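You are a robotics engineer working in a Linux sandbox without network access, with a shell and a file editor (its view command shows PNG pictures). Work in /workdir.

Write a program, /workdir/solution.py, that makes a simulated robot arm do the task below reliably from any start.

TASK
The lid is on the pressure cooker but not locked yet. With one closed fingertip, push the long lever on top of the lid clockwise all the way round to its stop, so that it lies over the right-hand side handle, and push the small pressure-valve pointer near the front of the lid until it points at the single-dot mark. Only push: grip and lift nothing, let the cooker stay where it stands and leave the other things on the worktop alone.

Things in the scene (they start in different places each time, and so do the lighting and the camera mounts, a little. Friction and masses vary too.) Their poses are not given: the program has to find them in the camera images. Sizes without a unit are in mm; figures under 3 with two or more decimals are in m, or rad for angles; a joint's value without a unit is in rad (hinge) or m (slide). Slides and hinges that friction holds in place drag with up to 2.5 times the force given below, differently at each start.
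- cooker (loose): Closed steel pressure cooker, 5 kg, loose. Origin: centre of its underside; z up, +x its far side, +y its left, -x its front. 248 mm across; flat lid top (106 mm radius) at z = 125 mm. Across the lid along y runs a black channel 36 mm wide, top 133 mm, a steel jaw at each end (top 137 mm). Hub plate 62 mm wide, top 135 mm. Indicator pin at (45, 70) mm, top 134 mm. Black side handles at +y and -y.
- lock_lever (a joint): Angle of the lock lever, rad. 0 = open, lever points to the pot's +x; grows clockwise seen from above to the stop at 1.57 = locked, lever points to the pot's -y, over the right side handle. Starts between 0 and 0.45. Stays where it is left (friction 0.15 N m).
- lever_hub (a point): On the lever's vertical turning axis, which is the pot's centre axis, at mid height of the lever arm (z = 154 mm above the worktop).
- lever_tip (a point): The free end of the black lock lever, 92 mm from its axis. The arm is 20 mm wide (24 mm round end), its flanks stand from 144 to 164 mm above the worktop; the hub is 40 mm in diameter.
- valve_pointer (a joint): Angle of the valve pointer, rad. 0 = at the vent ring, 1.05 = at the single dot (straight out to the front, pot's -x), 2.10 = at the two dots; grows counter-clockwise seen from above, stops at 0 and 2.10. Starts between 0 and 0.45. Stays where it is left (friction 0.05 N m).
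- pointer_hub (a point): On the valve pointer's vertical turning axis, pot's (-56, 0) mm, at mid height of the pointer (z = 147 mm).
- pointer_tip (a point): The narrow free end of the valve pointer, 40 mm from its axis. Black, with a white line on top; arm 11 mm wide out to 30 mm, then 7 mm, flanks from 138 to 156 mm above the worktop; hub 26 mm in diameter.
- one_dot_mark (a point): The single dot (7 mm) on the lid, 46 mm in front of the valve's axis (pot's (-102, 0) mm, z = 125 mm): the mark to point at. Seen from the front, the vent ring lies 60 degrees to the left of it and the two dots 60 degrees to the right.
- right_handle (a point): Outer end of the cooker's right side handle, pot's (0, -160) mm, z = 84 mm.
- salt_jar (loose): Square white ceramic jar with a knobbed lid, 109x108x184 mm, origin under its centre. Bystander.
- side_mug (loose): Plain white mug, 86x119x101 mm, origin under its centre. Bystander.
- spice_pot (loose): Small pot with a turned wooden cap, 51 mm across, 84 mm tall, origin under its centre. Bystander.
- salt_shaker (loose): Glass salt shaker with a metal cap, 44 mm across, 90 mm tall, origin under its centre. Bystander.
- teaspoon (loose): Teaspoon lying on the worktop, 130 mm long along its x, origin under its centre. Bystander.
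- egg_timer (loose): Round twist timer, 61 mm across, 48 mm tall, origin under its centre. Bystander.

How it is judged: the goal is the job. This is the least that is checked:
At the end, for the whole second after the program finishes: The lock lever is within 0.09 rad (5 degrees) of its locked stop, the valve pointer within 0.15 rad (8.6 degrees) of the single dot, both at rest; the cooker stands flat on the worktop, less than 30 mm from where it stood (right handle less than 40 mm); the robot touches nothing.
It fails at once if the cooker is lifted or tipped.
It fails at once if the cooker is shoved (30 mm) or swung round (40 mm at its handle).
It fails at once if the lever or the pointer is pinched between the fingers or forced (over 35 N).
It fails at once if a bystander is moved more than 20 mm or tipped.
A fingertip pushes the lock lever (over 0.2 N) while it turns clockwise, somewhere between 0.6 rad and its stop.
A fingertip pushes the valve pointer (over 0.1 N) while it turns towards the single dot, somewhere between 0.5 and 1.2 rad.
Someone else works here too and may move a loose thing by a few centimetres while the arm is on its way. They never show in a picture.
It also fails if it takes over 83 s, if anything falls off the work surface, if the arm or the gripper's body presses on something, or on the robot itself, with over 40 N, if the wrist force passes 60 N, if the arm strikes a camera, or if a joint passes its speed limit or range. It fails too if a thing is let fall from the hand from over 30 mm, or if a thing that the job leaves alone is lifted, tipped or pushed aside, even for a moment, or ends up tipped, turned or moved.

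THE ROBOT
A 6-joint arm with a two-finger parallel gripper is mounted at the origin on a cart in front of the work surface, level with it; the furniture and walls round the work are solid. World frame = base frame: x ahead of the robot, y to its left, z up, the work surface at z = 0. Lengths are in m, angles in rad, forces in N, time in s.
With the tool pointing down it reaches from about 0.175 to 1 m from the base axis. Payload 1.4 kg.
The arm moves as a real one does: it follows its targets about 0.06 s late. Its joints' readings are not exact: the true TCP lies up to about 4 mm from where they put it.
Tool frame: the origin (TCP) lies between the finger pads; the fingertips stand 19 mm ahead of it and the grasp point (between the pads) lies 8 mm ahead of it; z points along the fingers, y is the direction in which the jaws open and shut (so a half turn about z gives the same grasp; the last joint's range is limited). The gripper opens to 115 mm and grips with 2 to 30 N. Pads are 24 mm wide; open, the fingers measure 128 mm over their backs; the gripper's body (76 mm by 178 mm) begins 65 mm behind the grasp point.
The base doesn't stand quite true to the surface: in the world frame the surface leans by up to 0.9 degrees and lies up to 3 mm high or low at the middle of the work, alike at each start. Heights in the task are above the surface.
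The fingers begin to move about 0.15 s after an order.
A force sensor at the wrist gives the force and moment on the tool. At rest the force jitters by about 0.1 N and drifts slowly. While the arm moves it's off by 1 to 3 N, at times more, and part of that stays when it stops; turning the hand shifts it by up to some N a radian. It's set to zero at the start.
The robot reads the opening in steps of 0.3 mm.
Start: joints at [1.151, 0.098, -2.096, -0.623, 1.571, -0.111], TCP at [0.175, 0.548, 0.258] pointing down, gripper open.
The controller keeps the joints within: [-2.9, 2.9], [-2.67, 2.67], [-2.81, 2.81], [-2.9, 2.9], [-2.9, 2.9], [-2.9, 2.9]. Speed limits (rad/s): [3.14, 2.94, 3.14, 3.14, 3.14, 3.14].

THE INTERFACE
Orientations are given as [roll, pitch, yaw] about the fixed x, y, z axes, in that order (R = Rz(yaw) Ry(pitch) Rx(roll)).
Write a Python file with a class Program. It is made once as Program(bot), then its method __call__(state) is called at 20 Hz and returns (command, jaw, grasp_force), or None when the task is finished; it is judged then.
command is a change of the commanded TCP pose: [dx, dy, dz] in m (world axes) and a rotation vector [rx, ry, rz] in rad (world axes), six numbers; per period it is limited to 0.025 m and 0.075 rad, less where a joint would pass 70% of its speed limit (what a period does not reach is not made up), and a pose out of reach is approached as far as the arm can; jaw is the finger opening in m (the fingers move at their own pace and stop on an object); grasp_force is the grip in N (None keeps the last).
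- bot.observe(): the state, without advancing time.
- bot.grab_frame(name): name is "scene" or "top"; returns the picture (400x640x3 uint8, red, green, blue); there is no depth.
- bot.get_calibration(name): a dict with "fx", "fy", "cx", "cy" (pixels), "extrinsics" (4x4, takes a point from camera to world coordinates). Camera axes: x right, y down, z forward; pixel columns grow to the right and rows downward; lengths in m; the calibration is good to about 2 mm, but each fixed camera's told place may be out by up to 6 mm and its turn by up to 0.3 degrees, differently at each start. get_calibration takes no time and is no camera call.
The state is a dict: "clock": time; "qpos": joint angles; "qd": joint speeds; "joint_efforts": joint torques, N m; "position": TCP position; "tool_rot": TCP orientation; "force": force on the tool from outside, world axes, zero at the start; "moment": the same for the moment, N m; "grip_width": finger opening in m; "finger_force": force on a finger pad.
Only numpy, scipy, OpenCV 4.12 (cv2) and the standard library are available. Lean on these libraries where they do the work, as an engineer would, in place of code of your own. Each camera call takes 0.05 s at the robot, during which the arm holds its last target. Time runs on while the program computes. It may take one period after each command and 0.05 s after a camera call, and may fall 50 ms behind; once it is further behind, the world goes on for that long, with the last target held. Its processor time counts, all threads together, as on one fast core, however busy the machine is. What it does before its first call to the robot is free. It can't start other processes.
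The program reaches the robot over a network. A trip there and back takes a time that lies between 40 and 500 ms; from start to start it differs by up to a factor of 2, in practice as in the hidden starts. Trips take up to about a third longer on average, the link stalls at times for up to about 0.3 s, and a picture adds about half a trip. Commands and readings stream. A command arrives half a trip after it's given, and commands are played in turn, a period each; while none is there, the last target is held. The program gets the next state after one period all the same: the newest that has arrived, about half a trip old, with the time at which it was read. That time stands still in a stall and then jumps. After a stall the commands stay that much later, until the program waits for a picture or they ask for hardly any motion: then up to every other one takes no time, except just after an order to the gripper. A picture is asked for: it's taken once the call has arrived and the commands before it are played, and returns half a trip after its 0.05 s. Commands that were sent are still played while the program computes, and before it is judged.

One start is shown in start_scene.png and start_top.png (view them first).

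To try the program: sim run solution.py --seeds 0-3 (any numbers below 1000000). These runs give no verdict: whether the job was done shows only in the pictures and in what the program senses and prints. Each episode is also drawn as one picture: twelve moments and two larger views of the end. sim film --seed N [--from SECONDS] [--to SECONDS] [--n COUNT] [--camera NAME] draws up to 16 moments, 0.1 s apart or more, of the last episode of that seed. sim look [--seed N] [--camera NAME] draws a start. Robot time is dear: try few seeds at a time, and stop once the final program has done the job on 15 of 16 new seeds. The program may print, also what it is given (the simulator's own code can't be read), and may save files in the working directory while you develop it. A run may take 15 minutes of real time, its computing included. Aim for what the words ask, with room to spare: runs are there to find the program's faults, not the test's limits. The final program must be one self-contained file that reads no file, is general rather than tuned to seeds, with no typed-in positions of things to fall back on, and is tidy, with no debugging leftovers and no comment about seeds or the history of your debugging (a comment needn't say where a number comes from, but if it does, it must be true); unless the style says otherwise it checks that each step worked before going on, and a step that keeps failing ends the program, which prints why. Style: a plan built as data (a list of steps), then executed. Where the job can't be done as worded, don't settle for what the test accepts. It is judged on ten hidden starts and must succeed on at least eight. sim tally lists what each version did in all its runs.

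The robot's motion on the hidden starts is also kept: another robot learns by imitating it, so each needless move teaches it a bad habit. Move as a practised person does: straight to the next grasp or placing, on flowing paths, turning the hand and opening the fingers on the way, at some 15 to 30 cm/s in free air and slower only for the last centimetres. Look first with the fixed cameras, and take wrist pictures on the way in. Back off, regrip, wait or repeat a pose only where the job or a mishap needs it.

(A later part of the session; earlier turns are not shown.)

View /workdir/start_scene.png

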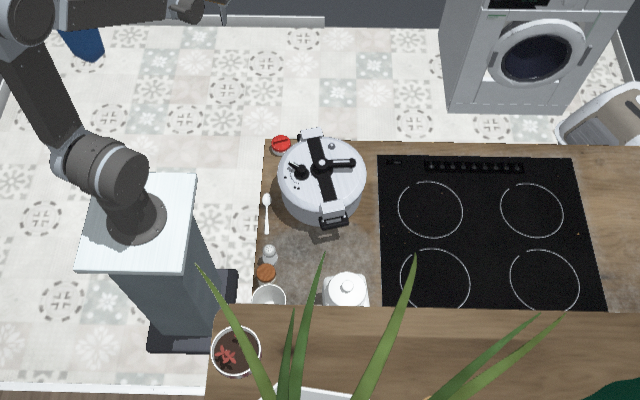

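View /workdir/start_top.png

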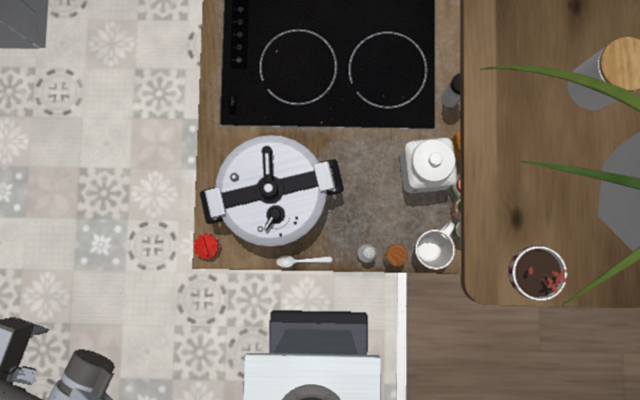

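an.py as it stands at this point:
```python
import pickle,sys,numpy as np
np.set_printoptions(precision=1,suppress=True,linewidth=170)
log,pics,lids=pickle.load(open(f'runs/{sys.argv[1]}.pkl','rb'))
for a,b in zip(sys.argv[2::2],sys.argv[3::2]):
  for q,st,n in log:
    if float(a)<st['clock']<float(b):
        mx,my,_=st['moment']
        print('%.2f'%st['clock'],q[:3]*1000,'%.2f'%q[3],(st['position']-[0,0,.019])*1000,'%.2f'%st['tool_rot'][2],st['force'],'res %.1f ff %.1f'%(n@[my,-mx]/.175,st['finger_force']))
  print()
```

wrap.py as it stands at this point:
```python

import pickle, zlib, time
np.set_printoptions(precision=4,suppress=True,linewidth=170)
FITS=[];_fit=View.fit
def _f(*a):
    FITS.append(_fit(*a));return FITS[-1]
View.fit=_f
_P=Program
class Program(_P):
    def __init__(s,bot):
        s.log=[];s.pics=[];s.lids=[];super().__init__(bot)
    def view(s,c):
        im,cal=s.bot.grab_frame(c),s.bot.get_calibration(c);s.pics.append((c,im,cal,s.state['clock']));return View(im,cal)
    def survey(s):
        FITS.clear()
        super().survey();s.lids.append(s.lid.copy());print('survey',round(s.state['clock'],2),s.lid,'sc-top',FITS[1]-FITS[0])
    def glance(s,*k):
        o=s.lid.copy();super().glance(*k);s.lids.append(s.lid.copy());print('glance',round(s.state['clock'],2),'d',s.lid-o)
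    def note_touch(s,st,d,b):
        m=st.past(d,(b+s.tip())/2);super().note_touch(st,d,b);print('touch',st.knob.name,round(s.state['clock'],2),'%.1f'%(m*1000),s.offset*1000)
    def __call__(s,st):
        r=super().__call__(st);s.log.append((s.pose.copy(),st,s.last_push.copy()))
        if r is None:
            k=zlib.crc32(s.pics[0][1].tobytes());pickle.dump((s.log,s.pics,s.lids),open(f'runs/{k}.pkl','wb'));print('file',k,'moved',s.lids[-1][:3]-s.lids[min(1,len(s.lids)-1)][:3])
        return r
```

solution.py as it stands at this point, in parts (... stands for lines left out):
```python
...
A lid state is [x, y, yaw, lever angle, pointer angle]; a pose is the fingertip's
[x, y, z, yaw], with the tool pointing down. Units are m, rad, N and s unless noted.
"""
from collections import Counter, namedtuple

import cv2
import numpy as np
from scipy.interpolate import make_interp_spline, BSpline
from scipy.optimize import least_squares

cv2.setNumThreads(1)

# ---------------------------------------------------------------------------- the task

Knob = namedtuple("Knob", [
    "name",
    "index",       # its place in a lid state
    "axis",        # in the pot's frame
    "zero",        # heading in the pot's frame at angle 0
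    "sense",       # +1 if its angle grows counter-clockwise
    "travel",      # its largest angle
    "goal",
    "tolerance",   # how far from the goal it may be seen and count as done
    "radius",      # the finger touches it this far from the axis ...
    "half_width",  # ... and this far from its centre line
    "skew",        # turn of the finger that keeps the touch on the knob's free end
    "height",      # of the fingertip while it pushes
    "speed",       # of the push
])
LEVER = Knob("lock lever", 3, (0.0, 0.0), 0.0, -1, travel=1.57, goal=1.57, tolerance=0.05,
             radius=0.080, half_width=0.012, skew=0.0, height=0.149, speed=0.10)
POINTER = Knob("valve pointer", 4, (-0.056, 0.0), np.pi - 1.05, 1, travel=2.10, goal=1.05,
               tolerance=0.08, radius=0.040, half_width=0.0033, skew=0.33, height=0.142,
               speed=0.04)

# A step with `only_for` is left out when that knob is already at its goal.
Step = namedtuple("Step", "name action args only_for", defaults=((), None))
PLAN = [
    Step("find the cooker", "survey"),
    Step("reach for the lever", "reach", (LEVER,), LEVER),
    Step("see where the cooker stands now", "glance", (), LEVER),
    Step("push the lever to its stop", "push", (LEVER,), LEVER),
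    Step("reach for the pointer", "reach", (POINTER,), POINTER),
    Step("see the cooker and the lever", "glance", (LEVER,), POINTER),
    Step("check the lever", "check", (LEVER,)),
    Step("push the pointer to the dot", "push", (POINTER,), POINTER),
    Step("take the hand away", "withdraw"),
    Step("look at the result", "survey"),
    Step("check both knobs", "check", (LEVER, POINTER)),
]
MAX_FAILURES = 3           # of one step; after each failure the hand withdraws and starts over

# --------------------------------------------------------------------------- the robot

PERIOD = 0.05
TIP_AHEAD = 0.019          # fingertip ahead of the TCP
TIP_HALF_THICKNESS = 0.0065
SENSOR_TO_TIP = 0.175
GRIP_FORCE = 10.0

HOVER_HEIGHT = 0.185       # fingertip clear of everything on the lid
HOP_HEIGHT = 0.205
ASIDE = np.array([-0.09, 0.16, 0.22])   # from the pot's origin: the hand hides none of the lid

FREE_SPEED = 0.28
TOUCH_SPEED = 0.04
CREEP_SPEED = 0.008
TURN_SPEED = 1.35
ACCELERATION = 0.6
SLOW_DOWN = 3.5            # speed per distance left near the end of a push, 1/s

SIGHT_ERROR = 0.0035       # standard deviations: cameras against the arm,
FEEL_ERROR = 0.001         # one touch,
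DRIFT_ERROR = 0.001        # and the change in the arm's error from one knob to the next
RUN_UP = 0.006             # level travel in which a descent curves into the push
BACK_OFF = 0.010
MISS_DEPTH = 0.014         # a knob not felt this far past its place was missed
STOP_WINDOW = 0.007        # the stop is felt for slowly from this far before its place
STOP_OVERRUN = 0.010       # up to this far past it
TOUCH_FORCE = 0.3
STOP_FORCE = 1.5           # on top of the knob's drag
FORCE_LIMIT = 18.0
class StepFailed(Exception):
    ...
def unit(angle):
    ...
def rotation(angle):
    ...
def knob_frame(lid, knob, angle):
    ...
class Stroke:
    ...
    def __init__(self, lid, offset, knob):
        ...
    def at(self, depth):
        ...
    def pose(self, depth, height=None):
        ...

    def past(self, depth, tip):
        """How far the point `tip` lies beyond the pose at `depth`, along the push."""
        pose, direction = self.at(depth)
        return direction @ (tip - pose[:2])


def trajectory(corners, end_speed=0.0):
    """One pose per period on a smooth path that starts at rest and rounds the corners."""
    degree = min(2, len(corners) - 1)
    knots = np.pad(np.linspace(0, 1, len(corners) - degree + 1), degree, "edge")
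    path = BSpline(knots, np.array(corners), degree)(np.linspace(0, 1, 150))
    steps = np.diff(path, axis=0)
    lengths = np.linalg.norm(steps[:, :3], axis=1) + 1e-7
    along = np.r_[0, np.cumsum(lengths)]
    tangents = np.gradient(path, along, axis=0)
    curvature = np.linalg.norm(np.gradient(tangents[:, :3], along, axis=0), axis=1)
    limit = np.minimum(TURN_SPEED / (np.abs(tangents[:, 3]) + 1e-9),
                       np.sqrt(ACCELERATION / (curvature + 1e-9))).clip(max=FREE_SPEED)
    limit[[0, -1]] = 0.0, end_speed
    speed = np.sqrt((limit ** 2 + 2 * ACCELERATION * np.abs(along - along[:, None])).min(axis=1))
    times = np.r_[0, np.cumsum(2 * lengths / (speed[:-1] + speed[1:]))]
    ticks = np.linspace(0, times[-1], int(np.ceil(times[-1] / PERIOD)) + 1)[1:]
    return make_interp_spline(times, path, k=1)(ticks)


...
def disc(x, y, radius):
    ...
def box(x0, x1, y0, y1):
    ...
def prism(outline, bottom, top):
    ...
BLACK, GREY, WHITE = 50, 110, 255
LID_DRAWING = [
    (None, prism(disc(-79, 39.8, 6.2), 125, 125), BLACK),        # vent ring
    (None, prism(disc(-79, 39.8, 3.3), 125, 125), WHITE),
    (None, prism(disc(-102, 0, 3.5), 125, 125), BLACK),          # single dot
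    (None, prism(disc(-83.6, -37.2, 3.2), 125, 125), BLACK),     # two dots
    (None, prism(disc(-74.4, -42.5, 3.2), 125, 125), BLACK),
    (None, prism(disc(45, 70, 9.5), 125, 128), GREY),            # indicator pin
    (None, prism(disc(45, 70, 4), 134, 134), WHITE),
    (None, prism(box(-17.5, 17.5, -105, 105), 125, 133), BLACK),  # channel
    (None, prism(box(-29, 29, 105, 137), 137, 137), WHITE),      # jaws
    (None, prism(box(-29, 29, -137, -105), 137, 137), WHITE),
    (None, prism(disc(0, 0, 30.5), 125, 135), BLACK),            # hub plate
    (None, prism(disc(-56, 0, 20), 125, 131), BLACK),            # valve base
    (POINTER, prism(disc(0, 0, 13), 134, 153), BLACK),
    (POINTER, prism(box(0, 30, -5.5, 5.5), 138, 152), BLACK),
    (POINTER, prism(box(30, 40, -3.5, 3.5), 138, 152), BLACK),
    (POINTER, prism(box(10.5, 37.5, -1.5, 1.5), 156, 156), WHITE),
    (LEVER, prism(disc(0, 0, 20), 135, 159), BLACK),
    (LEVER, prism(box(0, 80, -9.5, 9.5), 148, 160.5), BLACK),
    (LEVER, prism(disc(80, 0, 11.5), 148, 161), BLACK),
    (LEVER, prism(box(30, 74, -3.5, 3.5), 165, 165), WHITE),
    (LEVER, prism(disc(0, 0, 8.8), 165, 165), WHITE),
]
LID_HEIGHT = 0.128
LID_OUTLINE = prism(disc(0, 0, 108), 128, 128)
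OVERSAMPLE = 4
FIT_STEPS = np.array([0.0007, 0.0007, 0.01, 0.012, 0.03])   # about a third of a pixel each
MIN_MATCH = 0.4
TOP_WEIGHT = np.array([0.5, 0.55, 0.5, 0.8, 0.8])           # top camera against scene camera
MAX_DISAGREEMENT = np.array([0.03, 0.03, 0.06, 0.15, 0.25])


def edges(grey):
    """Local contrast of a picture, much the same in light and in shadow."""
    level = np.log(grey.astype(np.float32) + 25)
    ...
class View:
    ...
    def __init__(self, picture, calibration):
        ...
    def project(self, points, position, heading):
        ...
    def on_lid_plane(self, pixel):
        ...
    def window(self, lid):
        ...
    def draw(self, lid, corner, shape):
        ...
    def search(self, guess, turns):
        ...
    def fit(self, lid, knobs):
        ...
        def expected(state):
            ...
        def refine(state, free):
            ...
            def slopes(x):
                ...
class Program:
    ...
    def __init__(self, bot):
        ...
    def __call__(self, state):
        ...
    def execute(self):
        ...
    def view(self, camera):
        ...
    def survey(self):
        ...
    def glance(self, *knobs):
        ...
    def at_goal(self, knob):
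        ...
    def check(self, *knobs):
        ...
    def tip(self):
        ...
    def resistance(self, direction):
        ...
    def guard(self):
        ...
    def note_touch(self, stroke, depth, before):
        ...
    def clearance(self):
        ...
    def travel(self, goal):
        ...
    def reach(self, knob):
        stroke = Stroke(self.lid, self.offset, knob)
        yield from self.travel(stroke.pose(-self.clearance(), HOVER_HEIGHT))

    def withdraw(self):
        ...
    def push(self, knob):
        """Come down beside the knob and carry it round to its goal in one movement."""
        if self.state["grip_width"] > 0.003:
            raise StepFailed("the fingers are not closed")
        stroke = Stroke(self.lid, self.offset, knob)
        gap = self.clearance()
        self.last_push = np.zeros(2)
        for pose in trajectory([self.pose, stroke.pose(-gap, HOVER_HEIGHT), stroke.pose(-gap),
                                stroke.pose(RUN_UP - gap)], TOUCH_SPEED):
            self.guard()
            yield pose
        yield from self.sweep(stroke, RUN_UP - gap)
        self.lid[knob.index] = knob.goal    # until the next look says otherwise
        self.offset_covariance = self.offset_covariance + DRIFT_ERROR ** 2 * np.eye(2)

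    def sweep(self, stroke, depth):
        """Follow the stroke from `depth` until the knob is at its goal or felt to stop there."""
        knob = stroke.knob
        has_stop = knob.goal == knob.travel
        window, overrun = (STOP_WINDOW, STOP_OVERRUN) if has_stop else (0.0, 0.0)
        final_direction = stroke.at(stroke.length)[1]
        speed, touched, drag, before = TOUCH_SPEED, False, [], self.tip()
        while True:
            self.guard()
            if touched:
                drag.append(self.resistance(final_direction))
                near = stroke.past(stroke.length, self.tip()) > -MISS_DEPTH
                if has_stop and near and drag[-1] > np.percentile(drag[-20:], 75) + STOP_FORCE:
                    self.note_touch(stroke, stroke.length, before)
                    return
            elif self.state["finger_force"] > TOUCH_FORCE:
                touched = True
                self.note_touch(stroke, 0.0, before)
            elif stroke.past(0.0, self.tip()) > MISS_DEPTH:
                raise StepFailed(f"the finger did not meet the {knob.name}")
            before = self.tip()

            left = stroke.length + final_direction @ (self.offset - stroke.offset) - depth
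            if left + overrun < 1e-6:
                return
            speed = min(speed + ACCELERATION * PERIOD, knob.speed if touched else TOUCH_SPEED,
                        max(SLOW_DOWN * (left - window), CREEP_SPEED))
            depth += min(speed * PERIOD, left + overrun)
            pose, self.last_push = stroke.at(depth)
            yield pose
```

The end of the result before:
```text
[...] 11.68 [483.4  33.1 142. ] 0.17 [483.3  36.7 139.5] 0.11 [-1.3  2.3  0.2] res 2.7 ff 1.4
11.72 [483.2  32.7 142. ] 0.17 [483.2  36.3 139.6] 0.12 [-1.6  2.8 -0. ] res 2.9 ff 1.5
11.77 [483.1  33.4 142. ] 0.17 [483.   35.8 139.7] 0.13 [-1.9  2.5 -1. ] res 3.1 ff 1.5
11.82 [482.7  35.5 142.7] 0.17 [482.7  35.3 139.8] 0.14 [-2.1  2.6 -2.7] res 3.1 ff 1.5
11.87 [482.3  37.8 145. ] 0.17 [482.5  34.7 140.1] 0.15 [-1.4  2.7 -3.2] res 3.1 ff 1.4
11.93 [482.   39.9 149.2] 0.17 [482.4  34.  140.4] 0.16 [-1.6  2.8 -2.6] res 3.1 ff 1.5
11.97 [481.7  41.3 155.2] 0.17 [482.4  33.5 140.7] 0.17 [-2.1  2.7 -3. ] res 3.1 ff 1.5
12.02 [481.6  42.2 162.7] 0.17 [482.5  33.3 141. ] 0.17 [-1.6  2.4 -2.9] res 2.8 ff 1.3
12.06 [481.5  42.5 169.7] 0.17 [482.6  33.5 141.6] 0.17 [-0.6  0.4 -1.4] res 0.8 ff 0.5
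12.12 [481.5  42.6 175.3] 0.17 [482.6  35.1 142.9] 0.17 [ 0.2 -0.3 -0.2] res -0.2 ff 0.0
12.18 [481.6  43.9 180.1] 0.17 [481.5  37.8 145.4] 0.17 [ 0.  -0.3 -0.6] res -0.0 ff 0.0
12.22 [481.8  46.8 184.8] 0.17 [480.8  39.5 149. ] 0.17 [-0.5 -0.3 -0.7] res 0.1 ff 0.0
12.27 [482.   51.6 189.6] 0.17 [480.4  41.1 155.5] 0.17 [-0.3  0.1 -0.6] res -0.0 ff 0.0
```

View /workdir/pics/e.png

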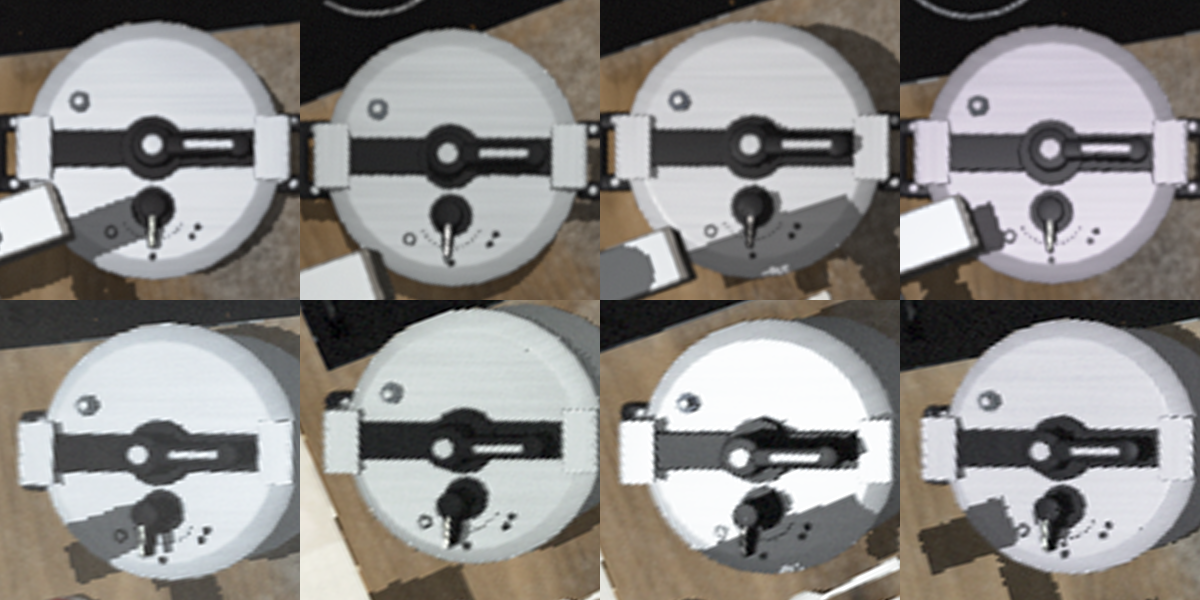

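```bash
cd /workdir; python3 - <<'E'
s=open('solution.py').read()
def R(a,b):
    global s
    assert s.count(a)==1,a
    s=s.replace(a,b)
R("half_width=0.0033","half_width=0.0024")
R("GRIP_FORCE = 10.0\n","ARM_GIVE = 0.0004          # how far the arm stays behind its target under load, m/N\nGRIP_FORCE = 10.0\n")
R("TOUCH_SPEED = 0.04\n","DESCENT_SPEED = 0.08\nTOUCH_SPEED = 0.04\n")
R("def trajectory(corners, end_speed=0.0):","def trajectory(corners, top_speed=FREE_SPEED, end_speed=0.0):")
R("clip(max=FREE_SPEED)","clip(max=top_speed)")
R("stroke.pose(RUN_UP - gap)], TOUCH_SPEED)","stroke.pose(RUN_UP - gap)], DESCENT_SPEED, TOUCH_SPEED)")
R("""            left = stroke.length + final_direction @ (self.offset - stroke.offset) - depth
""","""            left = (stroke.length - depth + final_direction @ (self.offset - stroke.offset)
                    + ARM_GIVE * max(drag[-3:], default=0.0))
""")
R("0.5, 0.8, 0.8]","0.5, 0.8, 0.9]")
R("make_interp_spline, BSpline","BSpline, make_interp_spline")
open('solution.py','w').write(s)
E
cat solution.py wrap.py > dev.py; sim run dev.py --seeds 4-9 | grep -v drawn
```

```text
seed 4: ran (15.36 s, 0.68 s of it while the program computed)
  peaks (forces smoothed over 0.04 s; joint_speed as a share of its limit): {'wrist_N': 8.91, 'joint_speed': 0.36}
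  printed:
    survey 0.0 [ 0.5653 -0.0056  0.3009  0.4182  0.1061] sc-top [-0.0008 -0.0011  0.0081 -0.0173 -0.0176]
    glance 3.93 d [-0.0001  0.0004  0.0013  0.      0.    ]
    touch lock lever 5.67 -2.4 [0.249  2.1374]
    touch lock lever 7.48 -6.9 [6.1802 1.6839]
    glance 8.84 d [-0.0008 -0.001  -0.0148  0.005   0.    ]
    touch valve pointer 10.51 0.4 [6.1476 1.4535]
    survey 13.01 [ 0.5644 -0.0061  0.2875  1.5752  1.0305] sc-top [-0.0008 -0.0011  0.0089 -0.0059 -0.0395]
    Done: lever at 1.575 rad, pointer at 1.030 rad.
    file 2813441144 moved [-0.0008 -0.0009 -0.0147]
seed 5: ran (15.54 s, 0.62 s of it while the program computed)
  peaks (forces smoothed over 0.04 s; joint_speed as a share of its limit): {'wrist_N': 7.13, 'joint_speed': 0.36}
  printed:
    survey 0.0 [ 0.5708  0.076  -0.1716  0.0159  0.1601] sc-top [ 0.0006 -0.0017  0.0066 -0.0049  0.0033]
    glance 3.88 d [-0.0001  0.0001  0.0013  0.      0.    ]
    touch lock lever 5.33 -3.0 [0.4962 2.6339]
    touch lock lever 7.98 -1.5 [1.8274 2.3856]
    glance 9.38 d [-0.0008 -0.0001 -0.0125  0.0093  0.    ]
    touch valve pointer 10.86 -1.2 [2.2727 2.955 ]
    survey 13.32 [ 0.5699  0.076  -0.183   1.5795  1.0646] sc-top [ 0.0007 -0.0017  0.0075  0.0031  0.0284]
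    Done: lever at 1.580 rad, pointer at 1.065 rad.
    file 2989642555 moved [-0.0008 -0.0001 -0.0127]
seed 6: ran (15.96 s, 0.7 s of it while the program computed)
  peaks (forces smoothed over 0.04 s; joint_speed as a share of its limit): {'wrist_N': 7.9, 'joint_speed': 0.36}
  printed:
    survey 0.0 [ 0.5735  0.0045 -0.0772  0.0816  0.1496] sc-top [ 0.0016  0.0045  0.0018 -0.0158 -0.0226]
    glance 3.85 d [0.0001 0.0004 0.0007 0.     0.    ]
    touch lock lever 5.56 -1.5 [0.2103 1.3196]
    touch lock lever 8.3 0.0 [0.0835 1.3387]
    glance 9.7 d [-0.0009 -0.0003 -0.0131  0.005   0.    ]
    touch valve pointer 11.28 -1.8 [0.7371 2.3414]
    survey 13.61 [ 0.5728  0.0044 -0.0872  1.577   1.0622] sc-top [ 0.0017  0.0047  0.0023  0.0091 -0.0164]
    Done: lever at 1.577 rad, pointer at 1.062 rad.
    file 3499233597 moved [-0.0009 -0.0005 -0.0107]
seed 7: ran (15.15 s, 0.62 s of it while the program computed)
  peaks (forces smoothed over 0.04 s; joint_speed as a share of its limit): {'wrist_N': 6.75, 'joint_speed': 0.37}
  printed:
    survey 0.0 [0.537  0.0296 0.3752 0.0895 0.2902] sc-top [-0.004   0.0017 -0.0057 -0.0075  0.0006]
    glance 3.48 d [-0.0002  0.0003  0.0021  0.      0.    ]
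    touch lock lever 5.01 -0.3 [-0.0716  0.242 ]
    touch lock lever 7.49 -1.7 [1.4386 0.7034]
    glance 8.91 d [-0.0006 -0.0005 -0.0125  0.005   0.    ]
    touch valve pointer 10.43 0.7 [1.4421 0.2629]
    survey 12.82 [0.5363 0.0294 0.3642 1.58   1.0836] sc-top [-0.004   0.0018 -0.0055 -0.0132 -0.0003]
    Done: lever at 1.580 rad, pointer at 1.084 rad.
    file 63223874 moved [-0.0005 -0.0005 -0.0131]
seed 8: ran (16.53 s, 0.59 s of it while the program computed)
  peaks (forces smoothed over 0.04 s; joint_speed as a share of its limit): {'wrist_N': 8.51, 'joint_speed': 0.36}
  printed:
    survey 0.0 [ 0.5463 -0.0105 -0.0317  0.3303  0.4028] sc-top [ 0.0081 -0.0011  0.0014 -0.015  -0.0301]
    glance 3.96 d [0.0001 0.0002 0.0007 0.     0.    ]
    touch lock lever 5.62 -4.3 [1.3938 3.6891]
    touch lock lever 8.68 2.2 [-1.7693  4.7727]
    glance 10.12 d [-0.0009 -0.0001 -0.014   0.0166  0.    ]
    touch valve pointer 11.94 -0.5 [-1.7098  5.0683]
    survey 14.05 [ 0.5454 -0.0105 -0.0451  1.5788  1.0493] sc-top [ 0.0083 -0.001   0.0023  0.0061 -0.0148]
    Done: lever at 1.579 rad, pointer at 1.049 rad.
    file 3393923390 moved [-0.001  -0.0002 -0.0141]
seed 9: ran (15.49 s, 0.58 s of it while the program computed)
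  peaks (forces smoothed over 0.04 s; joint_speed as a share of its limit): {'wrist_N': 9.15, 'joint_speed': 0.36}
  printed:
    survey 0.0 [0.5776 0.0194 0.2207 0.3202 0.4142] sc-top [-0.0094  0.0055  0.0028 -0.0161 -0.0606]
    glance 3.8 d [0.     0.0003 0.0009 0.     0.    ]
    touch lock lever 5.38 2.7 [-0.2359 -2.3858]
    touch lock lever 7.93 1.3 [-0.7442 -2.3541]
    glance 9.37 d [-0.0007 -0.0005 -0.0103  0.005   0.    ]
    touch valve pointer 10.93 -0.6 [-0.7737 -1.9697]
    survey 13.22 [0.5769 0.0193 0.2121 1.5784 1.0468] sc-top [-0.0094  0.0053  0.0031 -0.0008  0.0163]
    Done: lever at 1.578 rad, pointer at 1.047 rad.
    file 2441648021 moved [-0.0007 -0.0004 -0.0095]
6 run
```

```bash
cd /workdir; cat > df.py <<'E'
import pickle,sys,numpy as np,cv2
o=[]
for k in sys.argv[1:]:
    log,pics,lids=pickle.load(open(f'runs/{k}.pkl','rb'))
    a,b=pics[0][1],pics[-2][1];a,b=[cv2.cvtColor(x,cv2.COLOR_RGB2GRAY)[100:300,170:480] for x in(a,b)]
    o.append(cv2.resize(np.dstack([a,a,b]),None,fx=1.3,fy=1.3))
while len(o)%4:o.append(o[0]*0)
cv2.imwrite('pics/d.png',np.vstack([np.hstack(o[i:i+4]) for i in range(0,len(o),4)]))
E
python3 df.py 3565489904 248434518 1219979391 4190978652 2813441144 2989642555 3499233597 63223874 3393923390 2441648021; ls pics | tail -30
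```

View /workdir/pics/d.png

```text
a.png
b.png
d.png
e.png
f.png
film_13_0.png
film_17_0.png
film_17_1.png
film_17_2.png
film_17_3.png
film_23_4.png
film_23_5.png
film_23_6.png
film_23_7.png
film_23_8.png
film_23_9.png
look_1.png
m_scene.png
m_top.png
z.png
```

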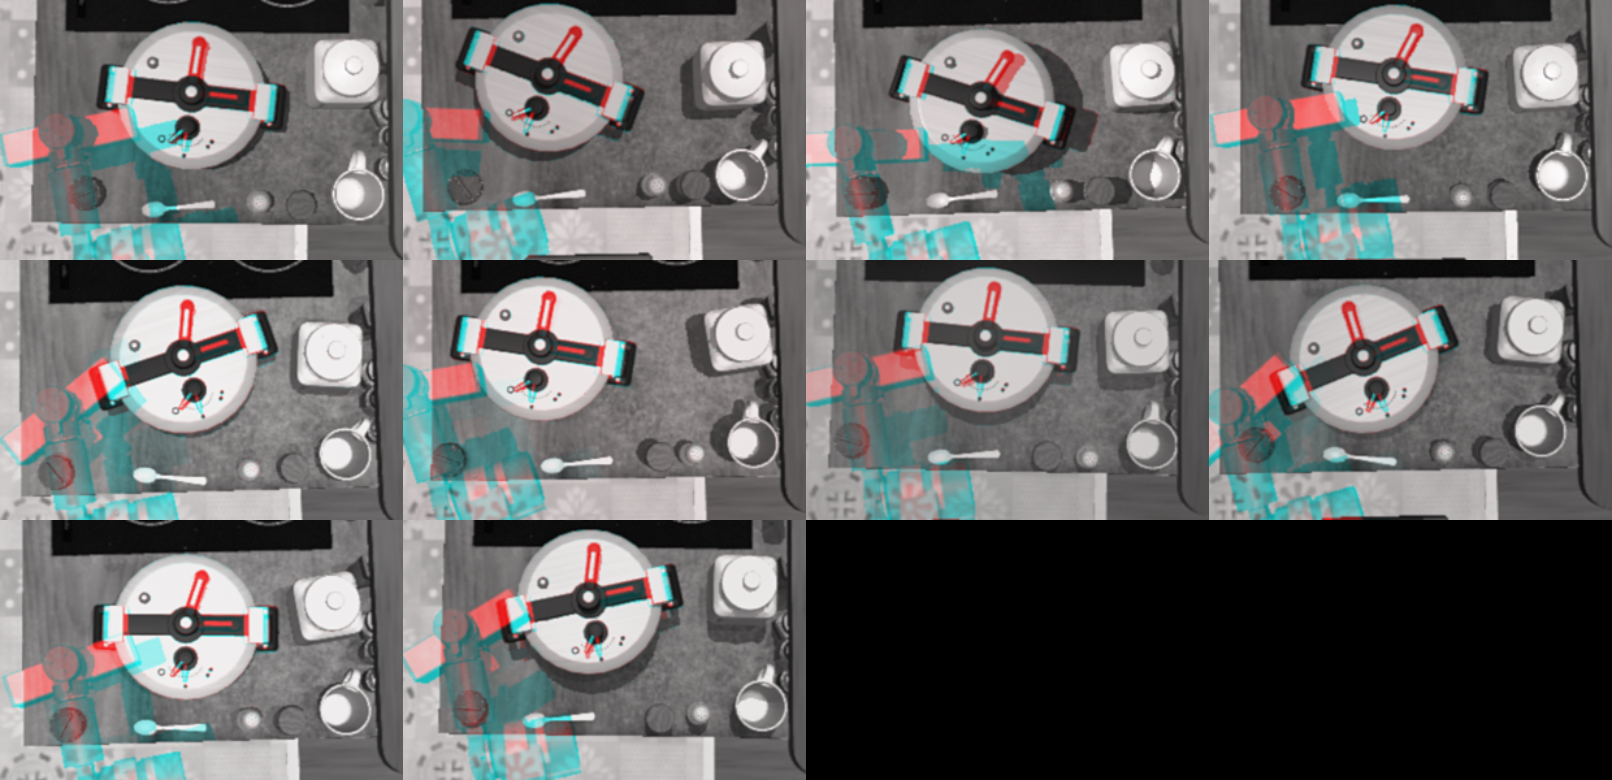

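```bash
cd /workdir; cat > inj.py <<'E'

_Q=Program
class Program(_Q):
    n=0;done=set()
    def survey(s):
        super().survey(); s.n+=1
        if s.n==1: s.lid=s.lid+SHIFT
    def sweep(s,st,d):
        if st.knob.name==BAD and BAD not in s.done:
            s.done={BAD}; st.length+=EXTRA
        yield from super().sweep(st,d)
E
(cat solution.py wrap.py inj.py; echo "SHIFT=np.array([0.0,-0.04,0.15,0,0]);BAD='valve pointer';EXTRA=0.012") > i1.py
(cat solution.py wrap.py inj.py; echo "SHIFT=np.array([-0.035,-0.025,-0.15,0,0]);BAD='lock lever';EXTRA=-0.025") > i2.py
sim run i1.py --seeds 10; sim run i2.py --seeds 11
```

```text
seed 10: ran (24.02 s, 1.18 s of it while the program computed)
  peaks (forces smoothed over 0.04 s; joint_speed as a share of its limit): {'wrist_N': 9.06, 'joint_speed': 0.37}
  printed:
    survey 0.0 [ 0.5822  0.01   -0.2825  0.2259  0.0621] sc-top [ 0.0033  0.0055  0.0018 -0.0056  0.0036]
    glance 4.12 d [-0.      0.0404 -0.1471  0.      0.    ]
    touch lock lever 6.32 3.2 [-1.3979 -2.5254]
    touch lock lever 8.82 -0.8 [-0.2271 -3.1424]
    glance 10.18 d [-0.0018  0.0002 -0.0266  0.0159  0.    ]
    touch valve pointer 12.07 0.1 [-0.261  -3.1706]
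    survey 14.88 [ 0.5804  0.0105 -0.3073  1.5777  1.3745] sc-top [0.0034 0.0058 0.0023 0.0065 0.0266]
    Could not check both knobs: the valve pointer stands at 1.37 rad, not 1.05.
    survey 14.88 [ 0.5804  0.0106 -0.3065  1.5768  1.3749] sc-top [ 0.0034  0.006   0.004  -0.0022  0.0279]
    glance 17.99 d [ 0.0001 -0.0001 -0.001   0.0097  0.    ]
    touch valve pointer 19.69 -2.4 [-0.3003 -4.8412]
    survey 21.6 [ 0.5804  0.0105 -0.3076  1.5792  0.9956] sc-top [0.0034 0.0058 0.0019 0.0119 0.0048]
    Done: lever at 1.579 rad, pointer at 0.996 rad.
    file 1544730956 moved [-0.0018  0.0001 -0.028 ]
seed 10 drawn, picture: /workdir/pics/film_24_10.png
1 run
seed 11: ran (26.15 s, 1.08 s of it while the program computed)
  peaks (forces smoothed over 0.04 s; joint_speed as a share of its limit): {'wrist_N': 3.22, 'joint_speed': 0.35}
  printed:
    survey 0.0 [ 0.57   -0.0075  0.052   0.4332  0.3927] sc-top [ 0.0003 -0.0019  0.0028 -0.0078 -0.0324]
    glance 3.94 d [0.0349 0.0254 0.1535 0.     0.    ]
    touch lock lever 6.06 -5.0 [1.6798 4.2344]
    glance 10.81 d [ 0.0002 -0.0004 -0.0036 -0.0912  0.    ]
    Could not check the lever: the lock lever stands at 1.48 rad, not 1.57.
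    survey 12.18 [ 0.5702 -0.0075  0.0545  1.4857  0.3932] sc-top [ 0.0002 -0.0021 -0.0008 -0.0102 -0.0348]
    Could not see where the cooker stands now: the lid is not recognised (match 0.35).
    survey 16.32 [ 0.5702 -0.0075  0.0552  1.4874  0.3891] sc-top [ 0.0002 -0.0021  0.0003 -0.0037 -0.0396]
    Could not see where the cooker stands now: the lid is not recognised (match 0.35).
    survey 20.52 [ 0.5702 -0.0075  0.0544  1.4858  0.3898] sc-top [ 0.0002 -0.0021 -0.0011 -0.011  -0.0338]
    Could not see where the cooker stands now: the lid is not recognised (match 0.35).
    Giving up: 'see where the cooker stands now' failed 3 times.
    file 1678917602 moved [ 0.0002 -0.0004 -0.0011]
seed 11 drawn, picture: /workdir/pics/film_25_11.png
1 run
```

```bash
cd /workdir; python3 - <<'E'
s=open('solution.py').read()
def R(a,b):
    global s
    assert s.count(a)==1,a
    s=s.replace(a,b)
R("def trajectory(corners, top_speed=FREE_SPEED, end_speed=0.0):","def trajectory(corners, end_speed=0.0):")
R("""    limit = np.minimum(TURN_SPEED / (np.abs(tangents[:, 3]) + 1e-9),
                       np.sqrt(ACCELERATION / (curvature + 1e-9))).clip(max=top_speed)
""","""    limit = 1 / np.max([np.abs(tangents[:, 3]) / TURN_SPEED, -tangents[:, 2] / DESCENT_SPEED,
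                        np.sqrt(curvature / ACCELERATION)], axis=0).clip(min=1 / FREE_SPEED)
""")
R("], DESCENT_SPEED, TOUCH_SPEED)","], TOUCH_SPEED)")
R("""        stroke = Stroke(self.lid, self.offset, knob)
        yield from self.travel(""","""        \"\"\"Hover beside the knob, but no further round than leaves the lid in view.\"\"\"
        lid = self.lid.copy()
        lid[knob.index] = min(lid[knob.index], HOVER_ANGLE)
        stroke = Stroke(lid, self.offset, knob)
        yield from self.travel(""")
R("HOP_HEIGHT =","HOVER_ANGLE = 0.45         # further round a knob, the hand hides the lid from the scene camera\nHOP_HEIGHT =")
open('solution.py','w').write(s)
s=open('wrap.py').read()
s=s.replace("FITS=[];","""MM=[];_cc=np.corrcoef
def _c(a,b):
    r=_cc(a,b);MM.append(round(float(r[0,1]),2));return r
np.corrcoef=_c
FITS=[];""").replace("print('file',k,","print('file',k,MM,")
open('wrap.py','w').write(s)
E
python3 an.py 1544730956 6.2 9.4
cat > mm.py <<'E'
import glob,pickle
from solution import *
oc=np.corrcoef
def cc(a,b):
    r=oc(a,b);print('%.2f'%r[0,1],end=' ');return r
np.corrcoef=cc
rng=np.random.default_rng(0)
for f in glob.glob('runs/*.pkl'):
    log,pics,lids=pickle.load(open(f,'rb'));print(f,end=' ')
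    for j in (2,3):
        v=View(*pics[j][1:3]);l=lids[j-1];res=[]
        for k in range(3):
            g=l+np.r_[rng.uniform(-.05,.05,2),rng.uniform(-.3,.3),0,0]
            res.append(v.fit(v.search(g,np.linspace(-.4,.4,9)),(LEVER,) if j==3 else ()))
        print((np.ptp(res,axis=0)*1000).round(1)[:4],end=' | ')
    print()
E
python3 mm.py
```

```text
6.22 [651.9 -33.  149. ] -0.78 [660.8 -12.4 147.2] -0.51 [-0.   0.  -0.3] res -0.0 ff 0.0
6.28 [650.8 -34.7 149. ] -0.81 [660.2 -14.4 147.2] -0.54 [ 0.5 -0.2 -0. ] res -0.1 ff 0.0
6.32 [648.8 -37.7 149. ] -0.85 [659.7 -15.8 147.2] -0.56 [ 2.3  1.8 -1.1] res 2.1 ff 1.1
6.38 [645.7 -41.7 149. ] -0.91 [659.  -17.9 147.3] -0.59 [ 2.9  1.3 -2. ] res 2.5 ff 1.1
6.42 [642.3 -45.6 149. ] -0.98 [658.3 -19.8 147.3] -0.61 [ 3.2  0.9 -1.8] res 2.8 ff 1.2
6.48 [638.7 -49.2 149. ] -1.04 [657.5 -22.  147.3] -0.64 [ 3.4  0.8 -1.6] res 3.0 ff 1.2
6.51 [634.8 -52.6 149. ] -1.10 [657.1 -23.  147.4] -0.66 [ 3.6  0.9 -1.6] res 2.9 ff 1.2
6.58 [630.8 -55.8 149. ] -1.16 [655.8 -25.8 147.4] -0.69 [ 3.2  1.1 -1.8] res 3.0 ff 1.2
6.62 [626.6 -58.7 149. ] -1.23 [655.  -27.4 147.4] -0.71 [ 3.7  1.  -1.7] res 3.1 ff 1.2
6.68 [622.2 -61.3 149. ] -1.29 [653.9 -29.4 147.4] -0.74 [ 3.9  0.1 -1.7] res 3.0 ff 1.2
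6.72 [617.6 -63.7 149. ] -1.35 [653.1 -30.9 147.5] -0.76 [ 3.6  0.7 -1.2] res 3.0 ff 1.2
6.77 [612.9 -65.8 149. ] -1.41 [652.2 -32.4 147.5] -0.79 [ 3.3  0.4 -1.3] res 3.0 ff 1.2
6.79 [608.1 -67.5 149. ] -1.48 [651.7 -33.3 147.6] -0.80 [ 3.6  0.3 -1.4] res 3.3 ff 1.2
6.88 [603.8 -68.8 149. ] -1.53 [648.5 -38.3 147.6] -0.88 [ 4.5  0.6 -1.5] res 3.7 ff 1.4
6.92 [600.2 -69.7 149. ] -1.58 [646.1 -41.6 147.6] -0.93 [ 4.4  0.  -1. ] res 3.6 ff 1.4
6.94 [597.2 -70.3 149. ] -1.61 [645.  -43.  147.6] -0.95 [ 4.5 -0.4 -0.8] res 3.9 ff 1.4
7.02 [594.8 -70.8 149. ] -1.64 [639.3 -48.9 147.7] -1.04 [ 4.3 -0.4 -1.5] res 3.7 ff 1.4
7.08 [592.7 -71.1 149. ] -1.67 [633.9 -53.7 147.7] -1.13 [ 4.2 -1.3 -1.9] res 4.0 ff 1.4
7.11 [591.  -71.3 149. ] -1.69 [631.8 -55.4 147.7] -1.16 [ 4.3 -1.6 -2.5] res 4.0 ff 1.4
7.17 [589.5 -71.4 149. ] -1.71 [626.2 -59.4 147.8] -1.24 [ 4.2 -1.9 -2.6] res 3.8 ff 1.4
7.22 [588.4 -71.5 149. ] -1.72 [622.4 -61.7 147.7] -1.30 [ 4.2 -2.7 -2.3] res 3.8 ff 1.4
7.28 [587.4 -71.6 149. ] -1.73 [617.1 -64.5 147.7] -1.37 [ 4.  -3.1 -1.9] res 3.5 ff 1.4
7.33 [586.6 -71.6 149. ] -1.74 [611.5 -66.8 147.7] -1.44 [ 3.8 -2.4 -1.1] res 3.5 ff 1.4
7.37 [586.  -71.6 149. ] -1.75 [608.2 -68.  147.7] -1.48 [ 3.2 -2.6 -1.8] res 3.3 ff 1.3
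7.42 [585.4 -71.7 149. ] -1.76 [603.7 -69.3 147.7] -1.53 [ 3.2 -2.6 -1.8] res 3.2 ff 1.3
7.47 [585.  -71.7 149. ] -1.76 [599.8 -70.2 147.7] -1.58 [ 2.8 -1.9 -1.9] res 2.8 ff 1.2
7.52 [584.6 -71.7 149. ] -1.77 [596.7 -70.7 147.8] -1.61 [ 2.6 -2.3 -1.1] res 2.6 ff 1.2
7.58 [584.2 -71.7 149. ] -1.77 [593.5 -71.2 147.8] -1.65 [ 2.4 -1.7 -1.6] res 2.4 ff 1.1
7.63 [583.8 -71.7 149. ] -1.78 [591.7 -71.4 147.8] -1.68 [ 2.7 -2.6 -1.8] res 2.5 ff 1.1
7.67 [583.4 -71.7 149. ] -1.78 [590.4 -71.6 147.8] -1.70 [ 2.9 -2.5 -1.5] res 2.4 ff 1.1
7.72 [583.  -71.7 149. ] -1.79 [589.3 -71.6 147.8] -1.71 [ 2.5 -2.8 -1.5] res 2.4 ff 1.1
7.78 [582.6 -71.7 149. ] -1.79 [587.8 -71.8 147.8] -1.73 [ 2.5 -2.3 -1.3] res 2.3 ff 1.1
7.79 [582.2 -71.7 149. ] -1.80 [587.7 -71.8 147.8] -1.73 [ 2.4 -2.3 -1.6] res 2.3 ff 1.1
7.88 [581.7 -71.7 149. ] -1.80 [586.3 -71.7 148. ] -1.75 [ 2.3 -2.2 -1.7] res 2.3 ff 1.0
7.93 [581.3 -71.7 149. ] -1.81 [585.7 -71.6 148.2] -1.75 [ 2.3 -2.  -1.7] res 2.1 ff 1.0
7.97 [580.9 -71.7 149. ] -1.81 [585.4 -71.5 148.3] -1.76 [ 2.3 -1.9 -1.8] res 2.1 ff 1.0
8.03 [580.5 -71.7 149. ] -1.82 [584.9 -71.5 148.5] -1.76 [ 2.4 -1.6 -2. ] res 2.1 ff 1.0
8.08 [580.1 -71.7 149. ] -1.82 [584.5 -71.5 148.8] -1.77 [ 2.4 -1.3 -1.9] res 2.1 ff 1.0
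8.13 [579.7 -71.7 149. ] -1.83 [584.1 -71.5 148.8] -1.78 [ 2.2 -1.  -1.9] res 2.0 ff 1.0
8.16 [579.3 -71.7 149. ] -1.83 [583.9 -71.5 148.8] -1.78 [ 2.3 -0.8 -1.8] res 2.0 ff 1.0
8.23 [578.9 -71.7 149. ] -1.84 [583.3 -71.5 148.9] -1.79 [ 2.2 -1.  -1.9] res 2.0 ff 1.0
8.28 [578.5 -71.6 149. ] -1.84 [582.9 -71.5 148.9] -1.79 [ 2.3 -1.  -1.8] res 2.0 ff 1.0
8.33 [578.1 -71.6 149. ] -1.85 [582.4 -71.5 149. ] -1.80 [ 2.3 -0.8 -1.7] res 2.0 ff 0.9
8.35 [577.6 -71.6 149. ] -1.85 [582.3 -71.5 149. ] -1.80 [ 2.4 -1.  -1.7] res 2.0 ff 0.9
8.43 [577.2 -71.6 149. ] -1.86 [581.7 -71.5 149.1] -1.80 [ 2.4 -0.8 -1.9] res 2.0 ff 0.9
8.47 [576.8 -71.5 149. ] -1.86 [581.3 -71.5 149.1] -1.81 [ 2.5 -0.7 -1.8] res 2.0 ff 0.9
8.53 [576.4 -71.5 149. ] -1.87 [580.9 -71.5 149.1] -1.81 [ 2.4 -0.9 -1.9] res 2.0 ff 0.9
8.57 [576.  -71.5 149. ] -1.87 [580.6 -71.5 149.2] -1.82 [ 2.3 -0.8 -2. ] res 2.0 ff 0.9
8.62 [575.6 -71.5 149. ] -1.88 [580.1 -71.5 149.1] -1.82 [ 2.3 -0.7 -1.6] res 2.0 ff 0.9
8.67 [575.2 -71.4 149. ] -1.88 [579.7 -71.5 149.1] -1.83 [ 2.3 -0.7 -1.7] res 2.0 ff 0.9
8.72 [574.8 -71.4 149. ] -1.89 [579.2 -71.5 149.1] -1.84 [ 2.3 -0.6 -1.9] res 1.9 ff 0.9
8.76 [574.4 -71.3 149. ] -1.89 [579.  -71.5 149.1] -1.84 [ 2.3 -0.6 -1.9] res 1.9 ff 0.9
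8.82 [575.1 -71.6 149. ] -1.89 [578.6 -71.5 149.3] -1.84 [ 6.4 -1.2 -5.3] res 6.1 ff 2.9
8.88 [577.1 -72.3 149.7] -1.89 [578.4 -71.5 149.4] -1.85 [ 7.  -1.2 -6. ] res 6.9 ff 3.2
8.93 [579.4 -73.  151.8] -1.89 [578.  -71.5 149.3] -1.86 [ 7.  -1.3 -5.4] res 6.8 ff 3.2
8.98 [581.5 -73.7 155.9] -1.89 [577.6 -71.5 149.3] -1.86 [ 7.2 -1.2 -5.4] res 6.8 ff 3.2
9.02 [582.9 -74.2 161.8] -1.89 [577.3 -71.5 149.3] -1.86 [ 7.2 -1.2 -5.3] res 6.7 ff 3.2
9.08 [583.6 -74.4 168.8] -1.89 [576.8 -71.4 149.3] -1.87 [ 7.2 -1.5 -5.3] res 6.7 ff 3.2
9.11 [583.8 -74.5 174.6] -1.89 [576.5 -71.4 149.2] -1.87 [ 7.2 -1.5 -5.4] res 6.7 ff 3.2
9.18 [583.8 -74.4 178.9] -1.89 [575.9 -71.4 149.2] -1.88 [ 7.2 -1.6 -5.6] res 6.7 ff 3.2
9.22 [583.4 -73.  182.3] -1.89 [575.6 -71.4 149.3] -1.88 [ 7.2 -1.5 -5.7] res 6.7 ff 3.2
9.26 [582.4 -70.1 185.4] -1.87 [575.3 -71.3 149.2] -1.89 [ 7.  -1.8 -5.6] res 6.7 ff 3.2
9.32 [580.8 -65.4 188.2] -1.85 [574.8 -71.3 149.2] -1.89 [ 6.1 -1.3 -5.6] res 5.9 ff 2.8
9.38 [578.7 -58.8 190.4] -1.82 [575.2 -71.5 149.5] -1.89 [ 0.5 -0.5 -0.6] res 0.2 ff 0.2

runs/2989642555.pkl 0.75 0.75 0.75 [0.  0.  0.2 0. ] | 0.75 0.76 0.75 [0.  0.1 0.2 4.6] | 
runs/248434518.pkl 0.70 0.69 0.70 [0.  0.  1.6 0. ] | 0.76 0.76 0.76 [0.1 0.3 1.7 5.7] | 
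runs/2813441144.pkl 0.78 0.78 0.78 [0.  0.1 0.3 0. ] | 0.75 0.78 0.75 [0.  0.1 0.4 0.9] | 
runs/63223874.pkl 0.74 0.74 0.74 [0.  0.1 0.6 0. ] | 0.73 0.71 0.72 [0.1 0.1 0.3 0.2] | 
runs/1219979391.pkl 0.60 0.60 0.59 [0.  0.1 1.2 0. ] | 0.64 0.64 0.64 [0.  0.3 0.9 0. ] | 
runs/4190978652.pkl 0.68 0.68 0.68 [0.1 0.  0.4 0. ] | 0.69 0.69 0.70 [0.  0.1 1.1 4.6] | 
runs/2441648021.pkl 0.76 0.77 0.77 [0.1 0.1 0.5 0. ] | 0.75 0.75 0.75 [0.  0.  0.5 0.8] | 
runs/1544730956.pkl 0.70 0.70 0.71 [0.1 0.2 0.9 0. ] | 0.78 0.78 0.78 [0.  0.  0.2 1.5] | 
runs/3499233597.pkl 0.80 0.81 0.81 [0.1 0.1 0.3 0. ] | 0.78 0.79 0.78 [0.  0.2 1.1 3.8] | 
runs/1678917602.pkl 0.59 0.59 0.59 [0.1 0.2 0.8 0. ] | 0.76 0.75 0.75 [0.  0.  0.1 1.2] | 
runs/3393923390.pkl 0.74 0.75 0.75 [0.1 0.1 1.  0. ] | 0.71 0.71 0.72 [0.  0.  0.1 3.5] | 
runs/3565489904.pkl 0.76 0.76 0.75 [0.  0.1 0.2 0. ] | 0.69 0.69 0.69 [0.  0.2 0.7 2.8] |
```

```bash
cd /workdir; cat > dr.py <<'E'
import glob,pickle,numpy as np,sys
for f in (sys.argv[1:] or glob.glob('runs/*.pkl')):
    log,pics,lids=pickle.load(open(f,'rb'))
    L=[(q,st,n) for q,st,n in log if abs(q[2]-.149)<1e-6 and n.any()]
    r=np.array([np.hypot(*st['moment'][:2])/.175 for q,st,n in L]);t1=L[-1][1]['clock']
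    stop=max(np.hypot(*st['moment'][:2])/.175 for q,st,n in log if t1<st['clock']<t1+.6)
    P=[np.hypot(*st['moment'][:2])/.175 for q,st,n in log if abs(q[2]-.142)<1e-6 and n.any()] or [0]
    print(f,'sweep max %.1f creep %.1f stop %.1f | ptr %.1f | zmin %.1f'%(r[:-3].max(),np.median(r[-10:]),stop,max(P),min(st['position'][2] for _,st,_ in log)*1000-19))
E
python3 dr.py
```

```text
runs/2989642555.pkl sweep max 2.6 creep 2.1 stop 6.1 | ptr 2.7 | zmin 138.8
runs/248434518.pkl sweep max 3.8 creep 2.1 stop 8.6 | ptr 3.1 | zmin 136.7
runs/2813441144.pkl sweep max 3.1 creep 2.2 stop 8.0 | ptr 5.1 | zmin 138.9
runs/63223874.pkl sweep max 3.2 creep 2.0 stop 5.6 | ptr 5.0 | zmin 138.8
runs/1219979391.pkl sweep max 3.8 creep 2.1 stop 8.9 | ptr 5.3 | zmin 137.9
runs/4190978652.pkl sweep max 2.8 creep 2.0 stop 8.0 | ptr 3.0 | zmin 137.0
runs/2441648021.pkl sweep max 4.3 creep 2.1 stop 8.2 | ptr 4.5 | zmin 138.8
runs/1544730956.pkl sweep max 4.1 creep 2.0 stop 7.0 | ptr 7.3 | zmin 138.8
runs/3499233597.pkl sweep max 3.1 creep 1.9 stop 7.0 | ptr 3.2 | zmin 138.3
runs/1678917602.pkl sweep max 2.9 creep 2.4 stop 2.5 | ptr 0.0 | zmin 146.4
runs/3393923390.pkl sweep max 2.7 creep 2.4 stop 7.4 | ptr 6.6 | zmin 138.8
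runs/3565489904.pkl sweep max 3.7 creep 2.0 stop 7.5 | ptr 4.8 | zmin 137.6
```

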